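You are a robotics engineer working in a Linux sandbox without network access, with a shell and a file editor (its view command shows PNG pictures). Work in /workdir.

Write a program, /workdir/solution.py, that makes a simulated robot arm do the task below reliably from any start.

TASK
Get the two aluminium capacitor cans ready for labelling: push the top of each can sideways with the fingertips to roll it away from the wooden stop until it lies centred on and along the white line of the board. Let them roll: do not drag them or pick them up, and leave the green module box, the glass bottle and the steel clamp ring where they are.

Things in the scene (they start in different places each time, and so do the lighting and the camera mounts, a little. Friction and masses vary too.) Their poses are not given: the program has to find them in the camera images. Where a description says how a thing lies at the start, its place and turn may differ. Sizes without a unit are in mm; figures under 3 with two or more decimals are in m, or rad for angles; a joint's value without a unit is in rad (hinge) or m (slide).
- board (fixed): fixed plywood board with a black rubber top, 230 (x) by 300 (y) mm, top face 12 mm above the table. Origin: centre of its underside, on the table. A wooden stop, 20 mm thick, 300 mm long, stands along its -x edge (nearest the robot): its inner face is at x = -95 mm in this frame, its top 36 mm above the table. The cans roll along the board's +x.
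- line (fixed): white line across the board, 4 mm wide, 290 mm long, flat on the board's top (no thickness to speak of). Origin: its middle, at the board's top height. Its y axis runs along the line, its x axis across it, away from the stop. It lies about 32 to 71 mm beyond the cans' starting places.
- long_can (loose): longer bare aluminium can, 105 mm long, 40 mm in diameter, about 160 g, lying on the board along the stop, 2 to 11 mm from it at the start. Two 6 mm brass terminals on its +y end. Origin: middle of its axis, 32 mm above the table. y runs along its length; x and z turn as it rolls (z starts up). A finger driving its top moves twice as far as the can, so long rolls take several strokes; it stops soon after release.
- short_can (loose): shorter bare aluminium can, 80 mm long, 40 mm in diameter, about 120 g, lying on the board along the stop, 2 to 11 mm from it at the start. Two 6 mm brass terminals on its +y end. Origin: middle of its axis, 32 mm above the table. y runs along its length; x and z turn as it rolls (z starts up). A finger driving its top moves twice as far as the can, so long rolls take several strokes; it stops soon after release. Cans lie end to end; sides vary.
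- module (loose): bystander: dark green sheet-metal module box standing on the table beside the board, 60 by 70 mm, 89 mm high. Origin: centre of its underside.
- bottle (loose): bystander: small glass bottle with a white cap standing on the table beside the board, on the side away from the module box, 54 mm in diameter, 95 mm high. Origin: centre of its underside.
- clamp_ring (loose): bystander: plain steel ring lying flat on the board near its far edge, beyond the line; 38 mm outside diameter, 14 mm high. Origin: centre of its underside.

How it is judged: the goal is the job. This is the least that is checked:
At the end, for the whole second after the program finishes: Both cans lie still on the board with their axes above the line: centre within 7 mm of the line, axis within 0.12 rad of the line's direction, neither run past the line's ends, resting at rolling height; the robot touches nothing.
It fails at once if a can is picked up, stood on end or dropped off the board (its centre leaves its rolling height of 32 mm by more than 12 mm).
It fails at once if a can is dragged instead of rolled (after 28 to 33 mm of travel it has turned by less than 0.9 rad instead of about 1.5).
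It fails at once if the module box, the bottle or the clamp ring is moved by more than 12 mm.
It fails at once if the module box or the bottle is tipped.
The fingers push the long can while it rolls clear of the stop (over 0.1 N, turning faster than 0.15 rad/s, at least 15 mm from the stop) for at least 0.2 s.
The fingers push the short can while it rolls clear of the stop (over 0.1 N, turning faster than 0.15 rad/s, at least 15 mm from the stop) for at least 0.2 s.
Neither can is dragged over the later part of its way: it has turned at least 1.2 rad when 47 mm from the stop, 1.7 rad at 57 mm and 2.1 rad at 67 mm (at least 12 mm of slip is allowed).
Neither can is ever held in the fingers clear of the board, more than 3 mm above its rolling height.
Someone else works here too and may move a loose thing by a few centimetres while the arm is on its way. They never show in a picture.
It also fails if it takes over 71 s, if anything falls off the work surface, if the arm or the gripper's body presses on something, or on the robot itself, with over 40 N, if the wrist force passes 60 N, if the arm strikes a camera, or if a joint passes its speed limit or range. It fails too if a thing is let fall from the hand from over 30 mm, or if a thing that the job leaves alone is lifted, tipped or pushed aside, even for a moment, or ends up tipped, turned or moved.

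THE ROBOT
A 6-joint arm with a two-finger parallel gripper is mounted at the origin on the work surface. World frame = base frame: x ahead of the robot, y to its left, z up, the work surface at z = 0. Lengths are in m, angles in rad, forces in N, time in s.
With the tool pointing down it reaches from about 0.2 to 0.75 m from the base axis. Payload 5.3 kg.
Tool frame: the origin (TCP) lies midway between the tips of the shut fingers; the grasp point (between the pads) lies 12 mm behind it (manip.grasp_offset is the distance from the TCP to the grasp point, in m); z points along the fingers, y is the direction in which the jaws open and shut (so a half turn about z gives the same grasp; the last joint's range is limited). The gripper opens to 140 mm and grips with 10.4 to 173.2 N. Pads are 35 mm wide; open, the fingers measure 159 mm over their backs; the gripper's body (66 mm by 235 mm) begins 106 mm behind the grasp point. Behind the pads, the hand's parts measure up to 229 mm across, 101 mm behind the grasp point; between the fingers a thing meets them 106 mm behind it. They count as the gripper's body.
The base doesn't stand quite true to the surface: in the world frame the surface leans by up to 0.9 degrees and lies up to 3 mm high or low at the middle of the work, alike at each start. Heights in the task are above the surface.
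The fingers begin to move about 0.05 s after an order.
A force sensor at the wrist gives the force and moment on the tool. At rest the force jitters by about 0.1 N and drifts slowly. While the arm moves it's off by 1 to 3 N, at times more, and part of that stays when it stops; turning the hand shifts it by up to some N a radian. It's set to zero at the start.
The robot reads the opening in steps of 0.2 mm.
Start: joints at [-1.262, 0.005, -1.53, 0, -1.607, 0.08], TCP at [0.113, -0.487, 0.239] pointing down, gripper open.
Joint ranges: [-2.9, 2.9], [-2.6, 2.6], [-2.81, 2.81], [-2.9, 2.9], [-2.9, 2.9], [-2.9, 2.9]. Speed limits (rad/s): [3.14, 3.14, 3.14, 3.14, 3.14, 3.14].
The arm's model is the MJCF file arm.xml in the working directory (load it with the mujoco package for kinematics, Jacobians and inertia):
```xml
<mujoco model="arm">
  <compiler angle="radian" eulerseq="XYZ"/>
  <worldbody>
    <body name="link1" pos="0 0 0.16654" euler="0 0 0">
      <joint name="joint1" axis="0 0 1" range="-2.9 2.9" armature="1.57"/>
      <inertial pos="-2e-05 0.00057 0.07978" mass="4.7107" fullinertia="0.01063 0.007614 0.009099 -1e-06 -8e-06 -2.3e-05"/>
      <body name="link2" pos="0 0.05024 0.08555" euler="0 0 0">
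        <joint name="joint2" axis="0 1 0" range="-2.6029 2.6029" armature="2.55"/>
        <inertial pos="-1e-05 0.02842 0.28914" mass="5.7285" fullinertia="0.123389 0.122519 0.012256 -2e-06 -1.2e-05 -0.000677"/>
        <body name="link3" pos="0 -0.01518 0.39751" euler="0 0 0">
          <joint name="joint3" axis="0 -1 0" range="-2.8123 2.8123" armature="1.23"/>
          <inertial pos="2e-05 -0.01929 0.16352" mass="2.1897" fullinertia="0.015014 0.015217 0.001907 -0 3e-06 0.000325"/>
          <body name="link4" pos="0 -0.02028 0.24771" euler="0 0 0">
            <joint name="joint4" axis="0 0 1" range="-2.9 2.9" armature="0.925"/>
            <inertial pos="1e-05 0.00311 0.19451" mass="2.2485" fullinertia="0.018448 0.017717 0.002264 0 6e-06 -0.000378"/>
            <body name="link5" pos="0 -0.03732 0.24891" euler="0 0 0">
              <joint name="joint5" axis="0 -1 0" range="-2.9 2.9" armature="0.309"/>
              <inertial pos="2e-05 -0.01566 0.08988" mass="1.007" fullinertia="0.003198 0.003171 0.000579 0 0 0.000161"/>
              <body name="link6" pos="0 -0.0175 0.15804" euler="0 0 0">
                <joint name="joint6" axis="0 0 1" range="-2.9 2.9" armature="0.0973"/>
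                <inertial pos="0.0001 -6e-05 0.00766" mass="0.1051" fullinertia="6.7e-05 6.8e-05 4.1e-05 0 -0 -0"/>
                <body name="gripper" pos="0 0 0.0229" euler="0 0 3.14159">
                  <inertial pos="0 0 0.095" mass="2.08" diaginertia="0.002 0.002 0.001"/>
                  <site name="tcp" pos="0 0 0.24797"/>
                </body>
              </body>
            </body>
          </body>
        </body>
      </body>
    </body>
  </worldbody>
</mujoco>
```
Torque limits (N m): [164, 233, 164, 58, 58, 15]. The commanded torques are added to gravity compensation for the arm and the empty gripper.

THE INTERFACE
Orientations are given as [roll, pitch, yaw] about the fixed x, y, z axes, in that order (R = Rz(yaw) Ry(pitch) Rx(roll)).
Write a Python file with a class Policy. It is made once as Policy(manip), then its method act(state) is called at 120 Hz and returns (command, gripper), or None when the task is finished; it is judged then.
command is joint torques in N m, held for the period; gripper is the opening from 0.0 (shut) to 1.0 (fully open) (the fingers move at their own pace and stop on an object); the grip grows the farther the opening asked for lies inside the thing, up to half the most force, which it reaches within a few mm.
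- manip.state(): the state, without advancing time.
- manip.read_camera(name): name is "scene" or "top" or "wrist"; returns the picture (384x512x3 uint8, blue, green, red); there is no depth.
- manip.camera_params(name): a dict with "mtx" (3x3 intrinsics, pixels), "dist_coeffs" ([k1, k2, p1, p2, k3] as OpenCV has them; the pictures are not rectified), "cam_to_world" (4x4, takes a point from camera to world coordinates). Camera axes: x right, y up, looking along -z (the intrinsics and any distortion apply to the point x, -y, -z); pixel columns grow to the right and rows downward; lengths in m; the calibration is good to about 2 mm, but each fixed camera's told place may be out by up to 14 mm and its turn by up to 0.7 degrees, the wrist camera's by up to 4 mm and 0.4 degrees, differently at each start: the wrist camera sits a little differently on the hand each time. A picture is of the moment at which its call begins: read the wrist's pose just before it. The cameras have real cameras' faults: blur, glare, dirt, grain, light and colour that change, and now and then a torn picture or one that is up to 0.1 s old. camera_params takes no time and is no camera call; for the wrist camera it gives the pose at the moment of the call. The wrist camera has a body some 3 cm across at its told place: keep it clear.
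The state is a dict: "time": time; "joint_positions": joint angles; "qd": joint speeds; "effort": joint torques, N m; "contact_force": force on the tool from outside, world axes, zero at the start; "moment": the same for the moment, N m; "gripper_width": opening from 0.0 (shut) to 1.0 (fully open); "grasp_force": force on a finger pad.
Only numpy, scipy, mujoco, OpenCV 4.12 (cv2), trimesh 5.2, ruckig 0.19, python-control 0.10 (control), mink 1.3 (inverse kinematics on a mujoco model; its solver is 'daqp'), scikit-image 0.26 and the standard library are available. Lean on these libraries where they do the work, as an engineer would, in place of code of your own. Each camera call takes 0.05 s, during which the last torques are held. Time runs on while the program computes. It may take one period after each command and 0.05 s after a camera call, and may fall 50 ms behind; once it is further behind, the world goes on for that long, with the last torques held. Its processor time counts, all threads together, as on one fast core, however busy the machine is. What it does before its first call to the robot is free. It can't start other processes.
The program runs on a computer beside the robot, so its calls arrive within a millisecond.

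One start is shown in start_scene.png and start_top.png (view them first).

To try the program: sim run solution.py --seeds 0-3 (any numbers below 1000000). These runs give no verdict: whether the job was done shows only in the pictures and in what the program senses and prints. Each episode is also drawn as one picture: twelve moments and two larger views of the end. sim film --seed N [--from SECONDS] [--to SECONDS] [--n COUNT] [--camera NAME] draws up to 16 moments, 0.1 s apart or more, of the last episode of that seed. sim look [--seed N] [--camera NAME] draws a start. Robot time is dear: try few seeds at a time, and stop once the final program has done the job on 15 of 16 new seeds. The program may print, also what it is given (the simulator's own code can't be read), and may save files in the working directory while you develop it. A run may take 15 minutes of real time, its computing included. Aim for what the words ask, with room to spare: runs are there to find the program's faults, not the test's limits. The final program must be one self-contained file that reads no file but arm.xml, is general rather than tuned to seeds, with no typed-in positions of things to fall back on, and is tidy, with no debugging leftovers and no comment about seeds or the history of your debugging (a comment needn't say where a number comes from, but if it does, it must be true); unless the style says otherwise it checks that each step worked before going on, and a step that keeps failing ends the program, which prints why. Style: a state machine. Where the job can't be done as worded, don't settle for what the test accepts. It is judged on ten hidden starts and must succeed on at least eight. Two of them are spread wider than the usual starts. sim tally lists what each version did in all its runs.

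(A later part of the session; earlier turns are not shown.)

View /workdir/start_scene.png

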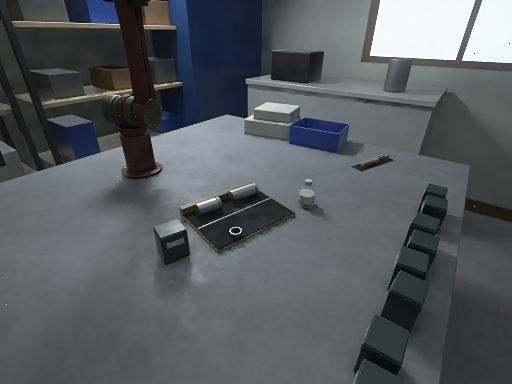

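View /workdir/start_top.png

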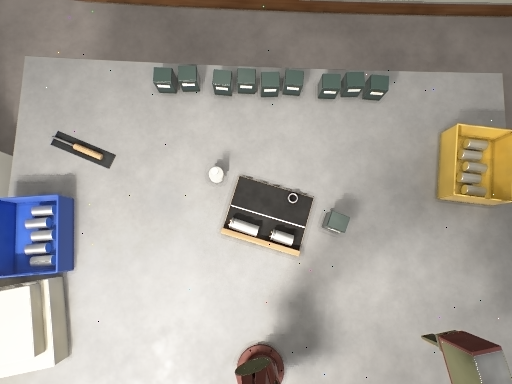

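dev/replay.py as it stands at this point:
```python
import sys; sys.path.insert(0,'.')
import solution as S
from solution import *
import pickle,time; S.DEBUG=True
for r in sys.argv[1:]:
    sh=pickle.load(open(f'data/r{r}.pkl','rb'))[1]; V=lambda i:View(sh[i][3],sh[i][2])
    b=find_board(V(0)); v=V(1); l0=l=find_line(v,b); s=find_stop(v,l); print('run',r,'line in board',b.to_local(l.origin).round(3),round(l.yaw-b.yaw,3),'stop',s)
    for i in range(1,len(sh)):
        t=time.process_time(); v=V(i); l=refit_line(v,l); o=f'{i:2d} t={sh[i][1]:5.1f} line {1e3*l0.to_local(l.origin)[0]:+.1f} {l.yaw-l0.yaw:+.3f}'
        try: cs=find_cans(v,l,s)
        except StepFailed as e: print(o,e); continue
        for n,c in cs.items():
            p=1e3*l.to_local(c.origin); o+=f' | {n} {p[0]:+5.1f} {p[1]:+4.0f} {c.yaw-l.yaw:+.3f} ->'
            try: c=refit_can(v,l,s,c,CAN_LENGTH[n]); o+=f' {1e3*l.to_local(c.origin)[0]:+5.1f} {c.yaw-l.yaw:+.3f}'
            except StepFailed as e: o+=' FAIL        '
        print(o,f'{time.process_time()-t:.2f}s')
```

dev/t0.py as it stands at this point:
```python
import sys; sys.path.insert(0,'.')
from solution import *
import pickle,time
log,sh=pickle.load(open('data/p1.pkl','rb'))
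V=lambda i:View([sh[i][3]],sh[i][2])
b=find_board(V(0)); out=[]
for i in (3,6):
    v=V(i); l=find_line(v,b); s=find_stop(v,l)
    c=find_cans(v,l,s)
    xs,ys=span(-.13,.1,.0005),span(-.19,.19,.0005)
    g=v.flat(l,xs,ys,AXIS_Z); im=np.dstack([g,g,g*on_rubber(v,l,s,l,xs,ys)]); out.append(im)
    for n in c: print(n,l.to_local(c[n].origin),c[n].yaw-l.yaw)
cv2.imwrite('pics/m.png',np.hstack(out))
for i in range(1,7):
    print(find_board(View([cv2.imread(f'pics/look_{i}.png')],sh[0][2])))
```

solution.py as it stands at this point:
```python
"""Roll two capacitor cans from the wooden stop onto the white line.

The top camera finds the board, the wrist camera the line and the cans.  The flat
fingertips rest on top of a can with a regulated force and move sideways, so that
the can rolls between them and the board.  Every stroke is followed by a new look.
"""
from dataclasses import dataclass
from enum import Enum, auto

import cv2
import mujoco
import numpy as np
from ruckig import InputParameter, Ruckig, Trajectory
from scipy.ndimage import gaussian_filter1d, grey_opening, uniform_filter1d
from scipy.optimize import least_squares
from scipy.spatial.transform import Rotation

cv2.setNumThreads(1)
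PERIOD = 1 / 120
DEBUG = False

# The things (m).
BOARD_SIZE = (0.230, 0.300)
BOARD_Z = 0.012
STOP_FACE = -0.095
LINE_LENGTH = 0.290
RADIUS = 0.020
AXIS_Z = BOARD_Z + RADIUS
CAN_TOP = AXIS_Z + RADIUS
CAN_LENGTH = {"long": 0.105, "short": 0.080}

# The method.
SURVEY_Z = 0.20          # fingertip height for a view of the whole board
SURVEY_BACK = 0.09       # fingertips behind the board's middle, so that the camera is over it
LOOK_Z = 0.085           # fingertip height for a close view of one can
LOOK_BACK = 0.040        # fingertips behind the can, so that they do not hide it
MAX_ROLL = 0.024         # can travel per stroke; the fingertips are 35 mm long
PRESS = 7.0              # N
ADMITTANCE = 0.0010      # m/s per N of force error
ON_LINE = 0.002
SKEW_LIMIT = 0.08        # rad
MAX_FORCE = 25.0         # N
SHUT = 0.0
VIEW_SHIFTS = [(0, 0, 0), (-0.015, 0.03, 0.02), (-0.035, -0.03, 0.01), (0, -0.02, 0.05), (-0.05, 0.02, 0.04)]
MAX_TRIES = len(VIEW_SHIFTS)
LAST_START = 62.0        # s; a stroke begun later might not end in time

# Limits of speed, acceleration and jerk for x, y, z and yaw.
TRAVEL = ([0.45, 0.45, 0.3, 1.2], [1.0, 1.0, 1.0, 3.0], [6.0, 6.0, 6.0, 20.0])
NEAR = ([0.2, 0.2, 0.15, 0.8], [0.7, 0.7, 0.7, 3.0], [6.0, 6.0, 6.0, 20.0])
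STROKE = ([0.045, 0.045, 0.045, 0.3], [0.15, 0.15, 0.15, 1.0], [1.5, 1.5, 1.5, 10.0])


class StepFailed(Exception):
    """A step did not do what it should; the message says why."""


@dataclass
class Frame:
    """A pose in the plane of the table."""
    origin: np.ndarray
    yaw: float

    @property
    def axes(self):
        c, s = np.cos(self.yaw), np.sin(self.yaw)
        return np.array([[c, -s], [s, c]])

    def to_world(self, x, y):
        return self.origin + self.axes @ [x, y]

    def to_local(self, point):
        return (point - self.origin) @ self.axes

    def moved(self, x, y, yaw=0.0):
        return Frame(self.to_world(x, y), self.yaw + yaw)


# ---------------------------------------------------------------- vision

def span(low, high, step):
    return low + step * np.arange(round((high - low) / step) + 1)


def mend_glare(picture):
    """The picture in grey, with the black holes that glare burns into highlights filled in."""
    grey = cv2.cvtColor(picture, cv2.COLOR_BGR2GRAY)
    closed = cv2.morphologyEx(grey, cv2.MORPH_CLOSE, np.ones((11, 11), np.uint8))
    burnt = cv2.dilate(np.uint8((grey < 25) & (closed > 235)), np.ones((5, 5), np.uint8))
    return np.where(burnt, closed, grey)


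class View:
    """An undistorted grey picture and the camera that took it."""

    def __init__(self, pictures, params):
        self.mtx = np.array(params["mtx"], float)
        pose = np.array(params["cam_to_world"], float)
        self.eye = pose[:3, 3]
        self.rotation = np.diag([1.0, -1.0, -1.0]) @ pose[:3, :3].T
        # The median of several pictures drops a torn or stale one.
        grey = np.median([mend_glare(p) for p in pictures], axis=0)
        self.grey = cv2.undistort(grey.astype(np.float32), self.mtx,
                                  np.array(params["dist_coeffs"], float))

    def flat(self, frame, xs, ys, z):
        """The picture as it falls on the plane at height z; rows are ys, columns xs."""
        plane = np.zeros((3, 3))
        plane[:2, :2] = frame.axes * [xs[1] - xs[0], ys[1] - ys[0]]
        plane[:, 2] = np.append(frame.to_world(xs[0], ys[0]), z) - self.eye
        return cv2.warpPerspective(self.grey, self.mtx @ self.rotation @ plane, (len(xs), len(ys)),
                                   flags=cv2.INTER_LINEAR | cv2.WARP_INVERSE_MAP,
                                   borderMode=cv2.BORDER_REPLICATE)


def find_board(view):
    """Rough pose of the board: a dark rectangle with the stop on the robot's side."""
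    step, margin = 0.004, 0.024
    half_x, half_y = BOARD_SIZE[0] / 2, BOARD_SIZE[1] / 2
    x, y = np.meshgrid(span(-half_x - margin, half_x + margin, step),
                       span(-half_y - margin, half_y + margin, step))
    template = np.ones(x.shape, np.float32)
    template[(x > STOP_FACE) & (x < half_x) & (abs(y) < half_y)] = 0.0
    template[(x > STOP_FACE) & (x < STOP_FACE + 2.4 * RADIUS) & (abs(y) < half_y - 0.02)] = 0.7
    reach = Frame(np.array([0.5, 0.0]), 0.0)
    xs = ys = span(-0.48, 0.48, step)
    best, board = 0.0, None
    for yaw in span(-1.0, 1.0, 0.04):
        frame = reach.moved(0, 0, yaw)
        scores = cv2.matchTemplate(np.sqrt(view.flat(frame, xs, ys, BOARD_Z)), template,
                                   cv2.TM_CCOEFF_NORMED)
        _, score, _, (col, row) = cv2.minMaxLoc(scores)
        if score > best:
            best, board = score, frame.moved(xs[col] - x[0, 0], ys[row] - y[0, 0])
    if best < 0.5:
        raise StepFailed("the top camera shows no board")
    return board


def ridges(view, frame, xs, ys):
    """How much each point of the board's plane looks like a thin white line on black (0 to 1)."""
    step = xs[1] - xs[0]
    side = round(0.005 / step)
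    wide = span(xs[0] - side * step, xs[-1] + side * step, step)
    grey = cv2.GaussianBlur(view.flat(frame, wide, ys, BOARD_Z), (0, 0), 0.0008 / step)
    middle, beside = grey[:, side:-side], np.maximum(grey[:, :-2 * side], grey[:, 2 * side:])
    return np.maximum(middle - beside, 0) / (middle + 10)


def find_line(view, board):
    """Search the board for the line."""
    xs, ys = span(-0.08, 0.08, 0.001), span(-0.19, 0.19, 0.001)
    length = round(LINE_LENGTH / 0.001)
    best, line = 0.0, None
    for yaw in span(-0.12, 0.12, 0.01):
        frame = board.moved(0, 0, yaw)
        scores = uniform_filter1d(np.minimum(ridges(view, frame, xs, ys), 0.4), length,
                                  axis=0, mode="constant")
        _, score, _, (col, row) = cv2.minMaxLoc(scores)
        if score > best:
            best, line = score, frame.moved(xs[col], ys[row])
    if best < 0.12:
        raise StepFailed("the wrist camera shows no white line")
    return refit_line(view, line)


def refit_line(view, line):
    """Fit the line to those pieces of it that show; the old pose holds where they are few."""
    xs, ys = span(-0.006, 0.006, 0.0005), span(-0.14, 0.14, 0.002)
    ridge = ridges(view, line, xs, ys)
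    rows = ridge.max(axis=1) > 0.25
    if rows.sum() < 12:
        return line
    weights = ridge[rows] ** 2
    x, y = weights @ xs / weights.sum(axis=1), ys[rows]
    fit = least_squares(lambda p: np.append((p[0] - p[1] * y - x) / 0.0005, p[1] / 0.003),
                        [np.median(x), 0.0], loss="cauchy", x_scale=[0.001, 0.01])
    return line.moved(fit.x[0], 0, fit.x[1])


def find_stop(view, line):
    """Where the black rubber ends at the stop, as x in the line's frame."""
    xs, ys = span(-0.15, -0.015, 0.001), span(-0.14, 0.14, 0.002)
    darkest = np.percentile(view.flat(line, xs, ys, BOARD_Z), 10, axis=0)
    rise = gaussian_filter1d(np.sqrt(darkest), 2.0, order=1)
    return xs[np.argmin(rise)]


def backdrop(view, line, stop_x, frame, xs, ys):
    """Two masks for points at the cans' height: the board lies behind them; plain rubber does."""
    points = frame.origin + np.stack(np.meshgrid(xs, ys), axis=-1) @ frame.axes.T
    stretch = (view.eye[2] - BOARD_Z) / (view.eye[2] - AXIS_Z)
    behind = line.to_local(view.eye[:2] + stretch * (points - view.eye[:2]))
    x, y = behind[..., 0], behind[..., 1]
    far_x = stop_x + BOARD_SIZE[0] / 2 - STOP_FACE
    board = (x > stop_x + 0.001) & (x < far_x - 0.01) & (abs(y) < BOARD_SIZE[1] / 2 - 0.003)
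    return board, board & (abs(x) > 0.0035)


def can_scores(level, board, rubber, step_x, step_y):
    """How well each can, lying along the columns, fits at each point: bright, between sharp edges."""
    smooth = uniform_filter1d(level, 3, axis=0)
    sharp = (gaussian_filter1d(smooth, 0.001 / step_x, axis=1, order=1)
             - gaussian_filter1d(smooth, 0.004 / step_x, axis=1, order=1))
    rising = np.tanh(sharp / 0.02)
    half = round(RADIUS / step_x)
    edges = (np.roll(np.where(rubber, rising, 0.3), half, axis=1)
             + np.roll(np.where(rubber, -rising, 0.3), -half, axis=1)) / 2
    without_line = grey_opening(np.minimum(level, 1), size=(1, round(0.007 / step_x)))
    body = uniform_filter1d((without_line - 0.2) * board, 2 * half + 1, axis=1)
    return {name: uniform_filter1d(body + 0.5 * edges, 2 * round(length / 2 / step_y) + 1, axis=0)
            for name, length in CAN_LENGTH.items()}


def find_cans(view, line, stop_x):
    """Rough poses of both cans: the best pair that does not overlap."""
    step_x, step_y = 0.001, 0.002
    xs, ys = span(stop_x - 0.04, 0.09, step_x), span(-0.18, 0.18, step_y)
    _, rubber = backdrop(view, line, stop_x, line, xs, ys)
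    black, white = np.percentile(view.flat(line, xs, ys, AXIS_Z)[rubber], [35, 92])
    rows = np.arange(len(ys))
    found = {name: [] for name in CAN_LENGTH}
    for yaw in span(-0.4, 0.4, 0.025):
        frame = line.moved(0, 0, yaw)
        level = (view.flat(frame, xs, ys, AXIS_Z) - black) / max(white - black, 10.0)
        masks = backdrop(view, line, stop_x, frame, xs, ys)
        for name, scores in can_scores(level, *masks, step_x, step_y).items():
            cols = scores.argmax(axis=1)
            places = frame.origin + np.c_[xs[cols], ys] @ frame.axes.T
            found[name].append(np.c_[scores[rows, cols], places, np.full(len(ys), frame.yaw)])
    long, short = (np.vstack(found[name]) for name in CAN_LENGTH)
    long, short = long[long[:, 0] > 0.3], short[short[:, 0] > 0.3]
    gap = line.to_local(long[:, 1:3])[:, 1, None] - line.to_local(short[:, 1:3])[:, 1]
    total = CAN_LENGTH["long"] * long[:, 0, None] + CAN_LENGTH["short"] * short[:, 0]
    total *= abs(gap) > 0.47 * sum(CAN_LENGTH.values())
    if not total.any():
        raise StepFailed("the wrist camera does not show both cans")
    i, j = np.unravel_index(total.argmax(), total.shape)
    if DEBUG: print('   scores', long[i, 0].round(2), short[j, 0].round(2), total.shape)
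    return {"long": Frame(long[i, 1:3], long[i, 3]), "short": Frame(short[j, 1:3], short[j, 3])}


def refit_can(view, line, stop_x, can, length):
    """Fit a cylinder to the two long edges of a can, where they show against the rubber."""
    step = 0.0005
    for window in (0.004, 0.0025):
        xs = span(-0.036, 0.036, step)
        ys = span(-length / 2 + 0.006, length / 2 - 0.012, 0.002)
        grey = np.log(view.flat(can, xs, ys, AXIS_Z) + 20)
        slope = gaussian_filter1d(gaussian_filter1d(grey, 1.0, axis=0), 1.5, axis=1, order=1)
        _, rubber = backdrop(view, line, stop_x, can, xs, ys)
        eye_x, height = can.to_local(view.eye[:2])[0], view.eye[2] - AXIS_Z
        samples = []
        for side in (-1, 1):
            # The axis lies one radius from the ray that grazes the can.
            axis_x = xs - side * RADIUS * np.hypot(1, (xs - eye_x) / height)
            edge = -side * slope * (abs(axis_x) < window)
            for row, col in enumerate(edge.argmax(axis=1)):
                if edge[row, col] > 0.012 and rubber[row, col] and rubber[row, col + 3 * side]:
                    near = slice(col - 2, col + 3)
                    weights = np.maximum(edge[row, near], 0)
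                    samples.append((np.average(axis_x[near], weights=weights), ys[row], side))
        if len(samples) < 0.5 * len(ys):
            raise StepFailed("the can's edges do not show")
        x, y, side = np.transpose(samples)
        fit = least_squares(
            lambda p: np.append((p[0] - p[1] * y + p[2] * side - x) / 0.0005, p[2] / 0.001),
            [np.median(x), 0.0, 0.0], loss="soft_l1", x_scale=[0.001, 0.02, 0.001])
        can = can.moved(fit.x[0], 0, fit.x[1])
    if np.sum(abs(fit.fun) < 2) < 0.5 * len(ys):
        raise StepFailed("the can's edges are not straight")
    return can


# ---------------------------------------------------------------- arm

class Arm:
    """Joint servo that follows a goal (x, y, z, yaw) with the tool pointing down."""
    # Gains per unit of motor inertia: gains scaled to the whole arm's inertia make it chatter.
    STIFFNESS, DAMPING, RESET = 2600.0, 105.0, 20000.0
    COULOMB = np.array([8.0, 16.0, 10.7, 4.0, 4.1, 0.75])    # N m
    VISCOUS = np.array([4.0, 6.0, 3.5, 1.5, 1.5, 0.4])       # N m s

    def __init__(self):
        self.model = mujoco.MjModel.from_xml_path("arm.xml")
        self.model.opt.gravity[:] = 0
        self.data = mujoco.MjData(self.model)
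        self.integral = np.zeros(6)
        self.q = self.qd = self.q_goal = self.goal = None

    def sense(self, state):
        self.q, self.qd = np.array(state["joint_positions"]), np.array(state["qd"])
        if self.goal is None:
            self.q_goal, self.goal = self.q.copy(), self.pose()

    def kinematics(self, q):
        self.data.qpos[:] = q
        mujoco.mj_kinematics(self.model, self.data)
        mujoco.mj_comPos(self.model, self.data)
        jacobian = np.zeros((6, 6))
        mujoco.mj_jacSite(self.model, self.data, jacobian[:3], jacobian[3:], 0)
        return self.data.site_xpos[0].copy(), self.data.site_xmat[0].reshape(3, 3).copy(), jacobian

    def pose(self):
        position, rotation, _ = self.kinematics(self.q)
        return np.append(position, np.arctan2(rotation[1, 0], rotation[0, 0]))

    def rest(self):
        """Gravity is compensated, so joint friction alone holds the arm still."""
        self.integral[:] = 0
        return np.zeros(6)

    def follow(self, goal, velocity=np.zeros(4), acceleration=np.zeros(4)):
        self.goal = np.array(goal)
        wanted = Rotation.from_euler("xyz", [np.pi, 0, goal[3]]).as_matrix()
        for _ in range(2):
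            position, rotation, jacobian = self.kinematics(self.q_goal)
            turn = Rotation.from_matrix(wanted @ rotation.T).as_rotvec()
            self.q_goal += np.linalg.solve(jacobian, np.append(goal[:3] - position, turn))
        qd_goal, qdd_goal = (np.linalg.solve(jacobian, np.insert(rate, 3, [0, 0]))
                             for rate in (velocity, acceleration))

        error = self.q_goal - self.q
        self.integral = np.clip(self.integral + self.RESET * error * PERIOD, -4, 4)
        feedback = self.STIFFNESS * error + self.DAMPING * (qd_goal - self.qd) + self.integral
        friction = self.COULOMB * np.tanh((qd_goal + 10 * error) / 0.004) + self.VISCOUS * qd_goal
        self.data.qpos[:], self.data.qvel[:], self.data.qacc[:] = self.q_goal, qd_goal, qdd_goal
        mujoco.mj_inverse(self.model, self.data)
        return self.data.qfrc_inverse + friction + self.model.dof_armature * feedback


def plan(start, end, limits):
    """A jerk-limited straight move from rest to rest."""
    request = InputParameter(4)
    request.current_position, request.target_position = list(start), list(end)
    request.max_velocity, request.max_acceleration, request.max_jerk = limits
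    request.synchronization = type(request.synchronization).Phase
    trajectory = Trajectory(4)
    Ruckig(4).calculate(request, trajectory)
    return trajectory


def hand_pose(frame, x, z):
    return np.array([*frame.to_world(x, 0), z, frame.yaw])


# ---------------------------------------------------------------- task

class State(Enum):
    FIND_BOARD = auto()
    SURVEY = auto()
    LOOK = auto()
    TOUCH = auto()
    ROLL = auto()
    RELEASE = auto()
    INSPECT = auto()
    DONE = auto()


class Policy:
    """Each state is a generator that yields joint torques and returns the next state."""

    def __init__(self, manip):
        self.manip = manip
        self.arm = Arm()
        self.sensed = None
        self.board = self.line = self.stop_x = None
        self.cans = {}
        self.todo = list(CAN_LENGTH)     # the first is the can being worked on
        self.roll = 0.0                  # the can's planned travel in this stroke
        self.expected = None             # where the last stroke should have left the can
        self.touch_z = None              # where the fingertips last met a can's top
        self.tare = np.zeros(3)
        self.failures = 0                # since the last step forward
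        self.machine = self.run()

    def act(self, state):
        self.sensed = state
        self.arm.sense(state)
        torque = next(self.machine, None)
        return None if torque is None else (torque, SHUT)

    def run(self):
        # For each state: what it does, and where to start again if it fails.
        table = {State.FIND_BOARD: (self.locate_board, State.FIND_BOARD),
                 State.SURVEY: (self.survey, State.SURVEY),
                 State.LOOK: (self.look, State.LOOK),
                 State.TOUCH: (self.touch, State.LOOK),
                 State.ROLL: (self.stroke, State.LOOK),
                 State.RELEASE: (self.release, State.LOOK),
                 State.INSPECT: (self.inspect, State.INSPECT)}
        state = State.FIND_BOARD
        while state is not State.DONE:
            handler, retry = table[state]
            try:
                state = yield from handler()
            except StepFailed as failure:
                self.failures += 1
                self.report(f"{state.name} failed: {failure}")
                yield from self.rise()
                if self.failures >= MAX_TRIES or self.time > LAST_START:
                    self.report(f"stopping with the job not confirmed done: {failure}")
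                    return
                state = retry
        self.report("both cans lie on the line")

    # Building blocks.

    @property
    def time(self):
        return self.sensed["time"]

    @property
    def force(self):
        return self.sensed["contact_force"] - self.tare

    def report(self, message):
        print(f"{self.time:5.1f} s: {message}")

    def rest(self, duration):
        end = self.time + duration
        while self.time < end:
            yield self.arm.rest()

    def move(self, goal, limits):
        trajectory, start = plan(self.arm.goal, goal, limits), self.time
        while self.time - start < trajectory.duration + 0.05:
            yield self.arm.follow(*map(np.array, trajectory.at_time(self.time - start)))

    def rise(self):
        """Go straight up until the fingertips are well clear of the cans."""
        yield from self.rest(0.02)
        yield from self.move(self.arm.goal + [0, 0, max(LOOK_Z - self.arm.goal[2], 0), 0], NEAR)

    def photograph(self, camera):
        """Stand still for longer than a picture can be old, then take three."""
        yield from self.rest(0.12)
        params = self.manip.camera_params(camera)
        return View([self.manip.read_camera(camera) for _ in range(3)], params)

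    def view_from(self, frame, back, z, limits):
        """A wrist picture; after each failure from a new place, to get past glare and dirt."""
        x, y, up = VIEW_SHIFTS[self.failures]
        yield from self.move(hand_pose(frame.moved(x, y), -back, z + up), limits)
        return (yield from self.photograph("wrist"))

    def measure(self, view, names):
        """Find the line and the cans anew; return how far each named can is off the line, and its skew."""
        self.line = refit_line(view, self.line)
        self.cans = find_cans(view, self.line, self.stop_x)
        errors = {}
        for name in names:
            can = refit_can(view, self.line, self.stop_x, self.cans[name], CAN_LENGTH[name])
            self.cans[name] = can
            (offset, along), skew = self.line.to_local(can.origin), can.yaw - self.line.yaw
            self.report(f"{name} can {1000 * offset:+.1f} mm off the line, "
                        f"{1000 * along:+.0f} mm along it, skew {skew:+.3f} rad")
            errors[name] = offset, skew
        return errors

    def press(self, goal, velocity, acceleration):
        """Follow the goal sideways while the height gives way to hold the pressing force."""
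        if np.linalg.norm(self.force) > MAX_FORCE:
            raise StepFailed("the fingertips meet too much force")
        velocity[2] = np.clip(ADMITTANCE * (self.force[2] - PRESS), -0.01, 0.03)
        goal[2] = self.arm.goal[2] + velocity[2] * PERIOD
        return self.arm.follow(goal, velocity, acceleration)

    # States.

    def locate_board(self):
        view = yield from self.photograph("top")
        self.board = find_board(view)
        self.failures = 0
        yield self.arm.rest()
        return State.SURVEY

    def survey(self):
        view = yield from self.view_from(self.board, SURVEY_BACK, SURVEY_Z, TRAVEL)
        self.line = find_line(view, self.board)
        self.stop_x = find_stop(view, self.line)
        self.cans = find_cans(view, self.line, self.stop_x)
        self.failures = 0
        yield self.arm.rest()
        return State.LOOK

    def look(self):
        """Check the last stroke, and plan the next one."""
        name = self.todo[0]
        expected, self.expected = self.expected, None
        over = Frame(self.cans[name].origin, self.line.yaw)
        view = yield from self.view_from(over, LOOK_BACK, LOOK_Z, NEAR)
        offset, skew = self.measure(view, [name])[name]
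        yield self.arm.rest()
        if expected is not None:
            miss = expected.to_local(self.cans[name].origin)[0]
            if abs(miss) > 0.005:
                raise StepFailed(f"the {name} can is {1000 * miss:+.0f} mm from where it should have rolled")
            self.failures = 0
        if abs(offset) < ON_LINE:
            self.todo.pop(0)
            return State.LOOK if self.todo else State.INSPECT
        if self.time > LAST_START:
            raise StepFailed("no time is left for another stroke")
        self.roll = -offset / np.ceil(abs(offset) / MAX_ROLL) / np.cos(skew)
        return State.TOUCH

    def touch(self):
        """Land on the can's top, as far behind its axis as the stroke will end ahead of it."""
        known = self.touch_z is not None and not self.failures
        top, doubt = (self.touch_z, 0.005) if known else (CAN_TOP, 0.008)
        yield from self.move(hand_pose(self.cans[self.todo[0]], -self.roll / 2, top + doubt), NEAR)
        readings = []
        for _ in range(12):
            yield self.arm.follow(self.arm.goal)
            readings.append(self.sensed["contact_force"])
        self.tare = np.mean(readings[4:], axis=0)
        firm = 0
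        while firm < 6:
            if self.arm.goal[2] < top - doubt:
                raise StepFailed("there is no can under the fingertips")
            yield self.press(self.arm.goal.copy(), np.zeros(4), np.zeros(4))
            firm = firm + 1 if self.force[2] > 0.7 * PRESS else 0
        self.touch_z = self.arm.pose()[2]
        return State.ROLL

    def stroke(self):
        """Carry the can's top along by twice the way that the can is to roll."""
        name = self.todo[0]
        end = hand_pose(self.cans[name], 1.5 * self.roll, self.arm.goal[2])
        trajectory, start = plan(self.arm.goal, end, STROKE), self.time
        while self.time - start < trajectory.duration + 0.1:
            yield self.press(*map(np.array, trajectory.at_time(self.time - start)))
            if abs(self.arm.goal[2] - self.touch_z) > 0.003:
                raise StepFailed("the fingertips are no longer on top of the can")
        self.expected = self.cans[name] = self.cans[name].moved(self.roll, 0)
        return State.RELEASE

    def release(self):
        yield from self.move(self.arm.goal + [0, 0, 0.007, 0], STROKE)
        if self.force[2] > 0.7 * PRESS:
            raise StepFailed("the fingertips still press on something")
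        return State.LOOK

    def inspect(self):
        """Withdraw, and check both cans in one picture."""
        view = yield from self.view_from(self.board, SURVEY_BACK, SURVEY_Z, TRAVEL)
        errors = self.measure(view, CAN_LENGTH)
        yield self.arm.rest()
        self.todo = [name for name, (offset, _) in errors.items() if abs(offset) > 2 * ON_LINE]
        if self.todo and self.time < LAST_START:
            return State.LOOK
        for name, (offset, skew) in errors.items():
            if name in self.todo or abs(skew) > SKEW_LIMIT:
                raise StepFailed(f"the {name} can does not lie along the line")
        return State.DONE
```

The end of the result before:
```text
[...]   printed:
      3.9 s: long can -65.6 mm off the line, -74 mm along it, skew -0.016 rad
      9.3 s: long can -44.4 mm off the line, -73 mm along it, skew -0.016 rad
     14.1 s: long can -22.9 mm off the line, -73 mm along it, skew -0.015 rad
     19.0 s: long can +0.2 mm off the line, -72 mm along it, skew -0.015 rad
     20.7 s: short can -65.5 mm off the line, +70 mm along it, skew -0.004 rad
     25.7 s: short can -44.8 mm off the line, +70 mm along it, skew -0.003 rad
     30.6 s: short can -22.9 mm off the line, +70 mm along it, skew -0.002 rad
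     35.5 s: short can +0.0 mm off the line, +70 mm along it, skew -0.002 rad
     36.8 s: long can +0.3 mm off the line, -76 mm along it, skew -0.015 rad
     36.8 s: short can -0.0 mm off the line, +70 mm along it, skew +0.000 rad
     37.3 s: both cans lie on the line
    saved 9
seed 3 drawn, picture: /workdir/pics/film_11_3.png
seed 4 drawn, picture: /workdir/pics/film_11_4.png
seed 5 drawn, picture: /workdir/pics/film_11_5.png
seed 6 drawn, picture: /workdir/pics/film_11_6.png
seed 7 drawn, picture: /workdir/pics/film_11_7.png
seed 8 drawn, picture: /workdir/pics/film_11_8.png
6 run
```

```bash
cd /workdir; cat > dev/cmp.py <<'EOF'
import sys; sys.path.insert(0,'.')
from solution import *
import pickle
cols=[]
for r in sys.argv[1:]:
    sh=pickle.load(open(f'data/r{r}.pkl','rb'))[1]; V=lambda i:View(sh[i][3],sh[i][2])
    t=V(0); b=find_board(t); v=V(1); l=find_line(v,b)
    try: lt=find_line(t,b)
    except StepFailed: lt=b
    xs,ys=span(-.13,.17,.0015),span(-.33,.33,.0015)
    cols.append(np.hstack([t.flat(lt,xs,ys,AXIS_Z),v.flat(l,xs,ys,AXIS_Z),V(len(sh)-1).flat(l,xs,ys,AXIS_Z)])[::-1])
while len(cols)%3: cols.append(cols[0]*0)
cv2.imwrite('pics/m.png',np.uint8(np.vstack([np.hstack(cols[i:i+3]) for i in range(0,len(cols),3)])))
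EOF
python dev/cmp.py 2 3 4 5 6 7 8 9
```

View /workdir/pics/m.png

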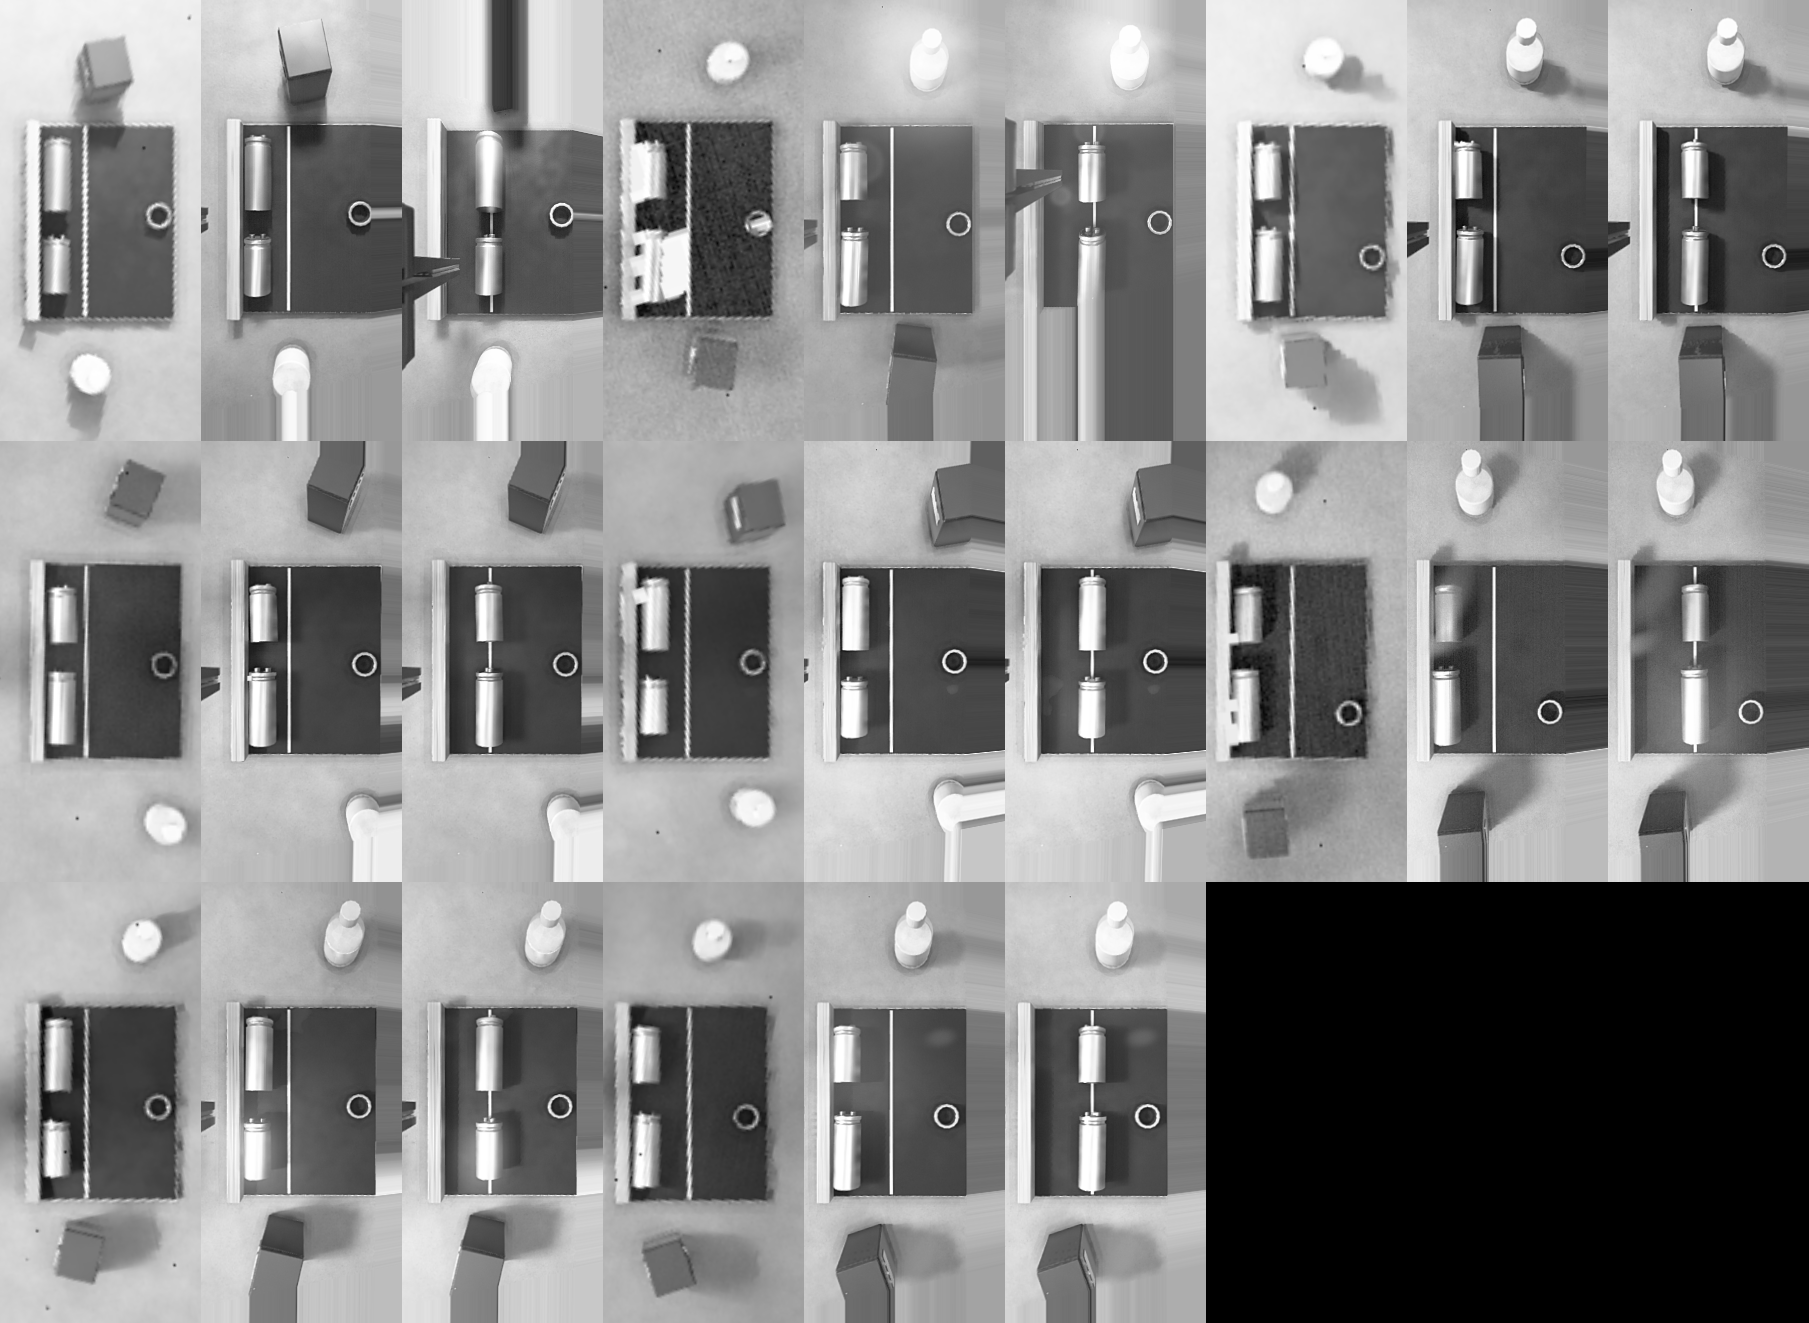

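```bash
cd /workdir; python - <<'EOF'
s=open('solution.py').read()
a=s.index("    closed = cv2.morphologyEx"); b=s.index("class View:")
s=s[:a]+'''    count, holes = cv2.connectedComponents(cv2.dilate(np.uint8(grey < 25), np.ones((5, 5), np.uint8)))
    shores = cv2.dilate(holes.astype(np.float32), np.ones((3, 3), np.uint8)).astype(int) * (holes == 0)
    white = np.bincount(shores.ravel(), (grey > 225).ravel(), count)
    burnt = white > 0.75 * np.bincount(shores.ravel(), minlength=count)
    burnt[0] = False
    return np.where(burnt[holes], 255, grey)


'''+s[b:]
s=s.replace('''rows are ys, columns xs."""
''','''rows are ys, columns xs."""
''')
s=s.replace('''    def flat(self, frame, xs, ys, z):
        """The picture as it falls on the plane at height z; rows are ys, columns xs."""
''','''    def flat(self, frame, xs, ys, z):
        """The picture as it falls on the plane at height z; rows are ys, columns xs."""
        return self.warp(self.grey, frame, xs, ys, z, cv2.BORDER_REPLICATE)

    def covers(self, frame, xs, ys, z):
        """Which points of that plane are in the picture."""
        return self.warp(np.ones_like(self.grey), frame, xs, ys, z, cv2.BORDER_CONSTANT) > 0.99

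    def warp(self, image, frame, xs, ys, z, border):
''')
s=s.replace('''cv2.warpPerspective(self.grey, self.mtx''','''cv2.warpPerspective(image, self.mtx''')
s=s.replace('''cv2.WARP_INVERSE_MAP,
                                   borderMode=cv2.BORDER_REPLICATE)''','''cv2.WARP_INVERSE_MAP, borderMode=border)''')
s=s.replace('''        self.grey = cv2.undistort(grey.astype(np.float32), self.mtx,
                                  np.array(params["dist_coeffs"], float))
''','''        maps = cv2.initUndistortRectifyMap(self.mtx, np.array(params["dist_coeffs"], float), None,
                                           self.mtx, grey.shape[::-1], cv2.CV_32FC1)
        self.grey = cv2.remap(np.float32(grey), *maps, cv2.INTER_LINEAR, borderMode=cv2.BORDER_REPLICATE)
''')
s=s.replace('''    return board, board & (abs(x) > 0.0035)''','''    board &= view.covers(frame, xs, ys, AXIS_Z)
    return board, board & (abs(x) > 0.0035)''')
s=s.replace('''def find_cans(view, line, stop_x):
    """Rough poses of both cans: the best pair that does not overlap."""''','''def find_cans(view, line, stop_x, before=None):
    """Rough poses of both cans: the best pair that lies end to end, in the same order as before."""''')
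s=s.replace('''    total *= abs(gap) > 0.47 * sum(CAN_LENGTH.values())
''','''    if before:
        gap = np.maximum(gap * np.sign(before["short"].to_local(before["long"].origin)[1]), 0)
    total *= abs(gap) > 0.47 * sum(CAN_LENGTH.values())
''')
s=s.replace("long[long[:, 0] > 0.3], short[short[:, 0] > 0.3]","(c[c[:, 0] > max(0.5 * c[:, 0].max(), 0.25)] for c in (long, short))" ) if False else s
s=s.replace('''        self.line = refit_line(view, self.line)
        self.cans = find_cans(view, self.line, self.stop_x)''','''        self.line = refit_line(view, self.line)
        self.cans = find_cans(view, self.line, self.stop_x, self.cans)''')
open('solution.py','w').write(s)
EOF
sed -i 's/try: cs=find_cans(v,l,s)/try: cs=find_cans(v,l,s,cs if i>1 else None)/; s/S.DEBUG=True/S.DEBUG=False/' dev/replay.py
python dev/replay.py 0 3 7 8 | cut -c1-150
cat > dev/steer.py <<'EOF'
exec(open('/workdir/dev/dbg.py').read())
_Q=Policy
class Policy(_Q):
    twists=[0.12,-0.12,0.12,-0.12]
    def act(s,st):
        r=super().act(st)
        return r and (r[0],(0.068 if s.todo[:1]==['long'] else 0.044)/0.14)
    def stroke(self):
        name = self.todo[0]
        end = hand_pose(self.cans[name], 1.5 * self.roll, self.arm.goal[2]); tw=self.twists.pop(0) if self.twists else 0; end[3]+=tw; print('twist',tw)
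        trajectory, start = plan(self.arm.goal, end, STROKE), self.time
        while self.time - start < trajectory.duration + 0.1:
            yield self.press(*map(np.array, trajectory.at_time(self.time - start)))
        self.expected = self.cans[name] = self.cans[name].moved(self.roll, 0)
        return State.RELEASE
EOF
sim run dev/steer.py --seeds 7
```

```text
run 0 line in board [-0.014 -0.003] -0.016 stop -0.09
 1 t=  2.1 line +0.0 +0.000 | long -60.9  -77 -0.025 -> -60.3 -0.025 | short -62.2  +74 -0.025 -> -61.7 -0.012 1.72s
 2 t=  3.5 line +0.3 -0.001 | long -60.9  -75 -0.025 -> -60.5 -0.026 | short -62.0  +78 +0.000 -> -61.8 -0.009 1.07s
 3 t=  8.7 line +0.2 +0.001 | long -40.9  -77 -0.025 -> -40.4 -0.029 | short -62.0  +80 +0.000 -> -62.3 -0.009 0.78s
 4 t= 13.1 line +0.2 +0.002 | long -19.8  -74 -0.025 -> -20.8 -0.033 | short -62.1  +78 -0.025 -> -62.2 -0.013 1.50s
run 3 line in board [-0.026 -0.004] -0.008 stop -0.089
 1 t=  2.3 line +0.0 +0.000 | long -55.8  -71 -0.025 -> -54.9 -0.022 | short -55.8  +73 +0.025 -> -55.9 +0.013 0.98s
 2 t=  3.8 line +0.3 -0.000 | long -54.7  -69 -0.025 -> -54.9 -0.021 | short -55.9  +75 +0.025 -> -55.8 +0.012 1.24s
 3 t=  9.0 line +0.3 -0.000 | long -36.7  -69 -0.025 -> -36.9 -0.019 | short -55.9  +77 +0.025 -> -55.9 +0.012 1.64s
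 4 t= 13.6 line +0.3 -0.000 | long -19.7  -68 -0.025 -> -18.9 -0.017 | short -56.0  +79 +0.025 -> -55.9 +0.013 0.78s
 5 t= 18.2 line +0.4 -0.000 | long  -0.7  -68 -0.025 ->  -0.3 -0.017 | short -71.0  +78 +0.000 -> -71.6 +0.034 1.60s
 6 t= 20.2 line -0.1 -0.001 | long  -0.8  -72 -0.025 ->  -0.4 -0.020 | short -56.0  +70 +0.000 -> -55.7 +0.008 0.63s
 7 t= 24.8 line +0.0 +0.000 | long  -0.8  -70 -0.025 ->  -0.4 -0.020 | short -38.0  +72 +0.000 -> -37.7 +0.008 0.98s
 8 t= 29.2 line +0.1 +0.000 | long  -0.8  -72 -0.025 ->  -0.4 -0.022 | short -20.0  +70 +0.000 -> -19.4 +0.010 0.68s
 9 t= 33.6 line -0.0 -0.001 | long  -0.9  -76 -0.025 ->  -0.4 -0.021 | short  +0.0  +72 +0.000 ->  +0.1 +0.007 0.59s
run 7 line in board [ 0.003 -0.001] -0.006 stop -0.102
 1 t=  2.3 line -0.0 +0.000 | long -71.3  -68 +0.025 -> -70.6 +0.025 | short -67.8  +72 +0.025 -> -67.6 +0.017 1.36s
 2 t=  4.0 line +0.5 +0.000 | long -71.4  -66 +0.025 -> -71.1 +0.026 | short -67.9  +76 +0.025 -> -67.9 +0.019 0.99s
 3 t=  9.8 line +0.3 +0.000 | long -47.4  -63 +0.025 -> -47.7 +0.022 | short -67.9  +76 +0.025 -> -68.1 +0.020 0.61s
 4 t= 14.7 line +0.1 +0.002 | long -24.3  -69 +0.025 -> -24.0 +0.016 | short -69.0  +79 +0.050 -> -68.1 +0.023 0.62s
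 5 t= 19.5 line -0.4 +0.000 | long  -0.4  -62 +0.025 ->  +0.1 +0.022 | short -86.0  +78 +0.000 -> -86.2 +0.073 0.60s
 6 t= 21.3 line +0.9 -0.001 | long  +0.7  -66 +0.025 ->  -0.1 +0.023 | short -67.7  +68 +0.025 -> -67.7 +0.015 0.80s
 7 t= 26.2 line +0.5 -0.002 | long  +0.7  -68 +0.025 ->  +0.3 +0.024 | short -45.7  +69 +0.025 -> -45.5 +0.017 0.56s
 8 t= 30.9 line +0.4 -0.001 | long  -0.2  -70 +0.025 ->  +0.3 +0.021 | short -24.0  +70 +0.000 -> -23.2 +0.010 0.81s
 9 t= 35.9 line +0.1 +0.001 | long  -0.2  -72 +0.025 ->  +0.1 +0.018 | short  +0.0  +70 +0.000 ->  +0.2 +0.012 1.37s
10 t= 37.2 line -0.0 +0.001 | long  -0.3  -66 +0.025 ->  +0.1 +0.020 | short  +0.2  +72 +0.025 ->  +0.6 +0.019 0.66s
run 8 line in board [-0.023  0.002] 0.012 stop -0.072
 1 t=  2.3 line -0.0 +0.000 | long -43.2  +71 -0.025 -> -43.1 -0.012 | short -46.0  -72 +0.000 -> -45.0 +0.010 1.41s
 2 t=  3.9 line +1.0 +0.000 | long -43.0  +72 +0.000 -> -43.1 -0.010 | short -45.0  -80 +0.000 -> -46.0 -0.001 1.06s
 3 t=  9.3 line +1.1 -0.000 | long -23.0  +66 +0.000 -> -22.6 -0.011 | short -46.0  -81 -0.025 -> -46.5 -0.011 0.64s
 4 t= 14.3 line +0.8 +0.000 | long  +0.7  +66 -0.025 ->  +0.4 -0.014 | short -46.0  -79 -0.025 -> -46.2 -0.030 0.67s
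 5 t= 15.9 line +0.3 +0.001 | long  +1.0  +74 +0.000 ->  +0.6 -0.011 | short -45.0  -70 +0.000 -> -46.0 +0.005 0.85s
 6 t= 20.8 line +0.3 +0.001 | long  +1.0  +74 +0.000 ->  +0.4 -0.011 | short -23.0  -70 +0.000 -> -23.0 +0.001 1.01s
 7 t= 25.6 line +0.2 +0.001 | long  +0.0  +76 +0.000 ->  +0.6 -0.013 | short  +0.0  -70 +0.000 ->  +0.1 +0.006 0.77s
 8 t= 27.0 line -0.1 -0.000 | long  +1.0  +72 +0.000 ->  +0.4 -0.008 | short  +0.0  -72 +0.000 ->  +0.6 +0.008 1.48s
seed 7: ran (30.34 s, 3.12 s of it while the program computed)
  peaks (forces smoothed over 0.04 s; joint_speed as a share of its limit): {'wrist_N': 9.89, 'joint_speed': 0.5}
  printed:
      4.1 s: long can -43.1 mm off the line, +72 mm along it, skew -0.010 rad
    twist 0.12
      9.7 s: long can -22.2 mm off the line, +70 mm along it, skew +0.108 rad
    twist -0.12
     15.0 s: long can -0.0 mm off the line, +72 mm along it, skew -0.013 rad
     16.8 s: short can -46.1 mm off the line, -70 mm along it, skew +0.003 rad
    twist 0.12
     21.9 s: short can -22.9 mm off the line, -69 mm along it, skew +0.120 rad
    twist -0.12
     26.9 s: short can -0.0 mm off the line, -66 mm along it, skew +0.004 rad
     28.6 s: long can +0.1 mm off the line, +74 mm along it, skew -0.012 rad
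     28.6 s: short can +0.4 mm off the line, -68 mm along it, skew +0.008 rad
     29.0 s: both cans lie on the line
    saved 10
seed 7 drawn, picture: /workdir/pics/film_12_7.png
1 run
```

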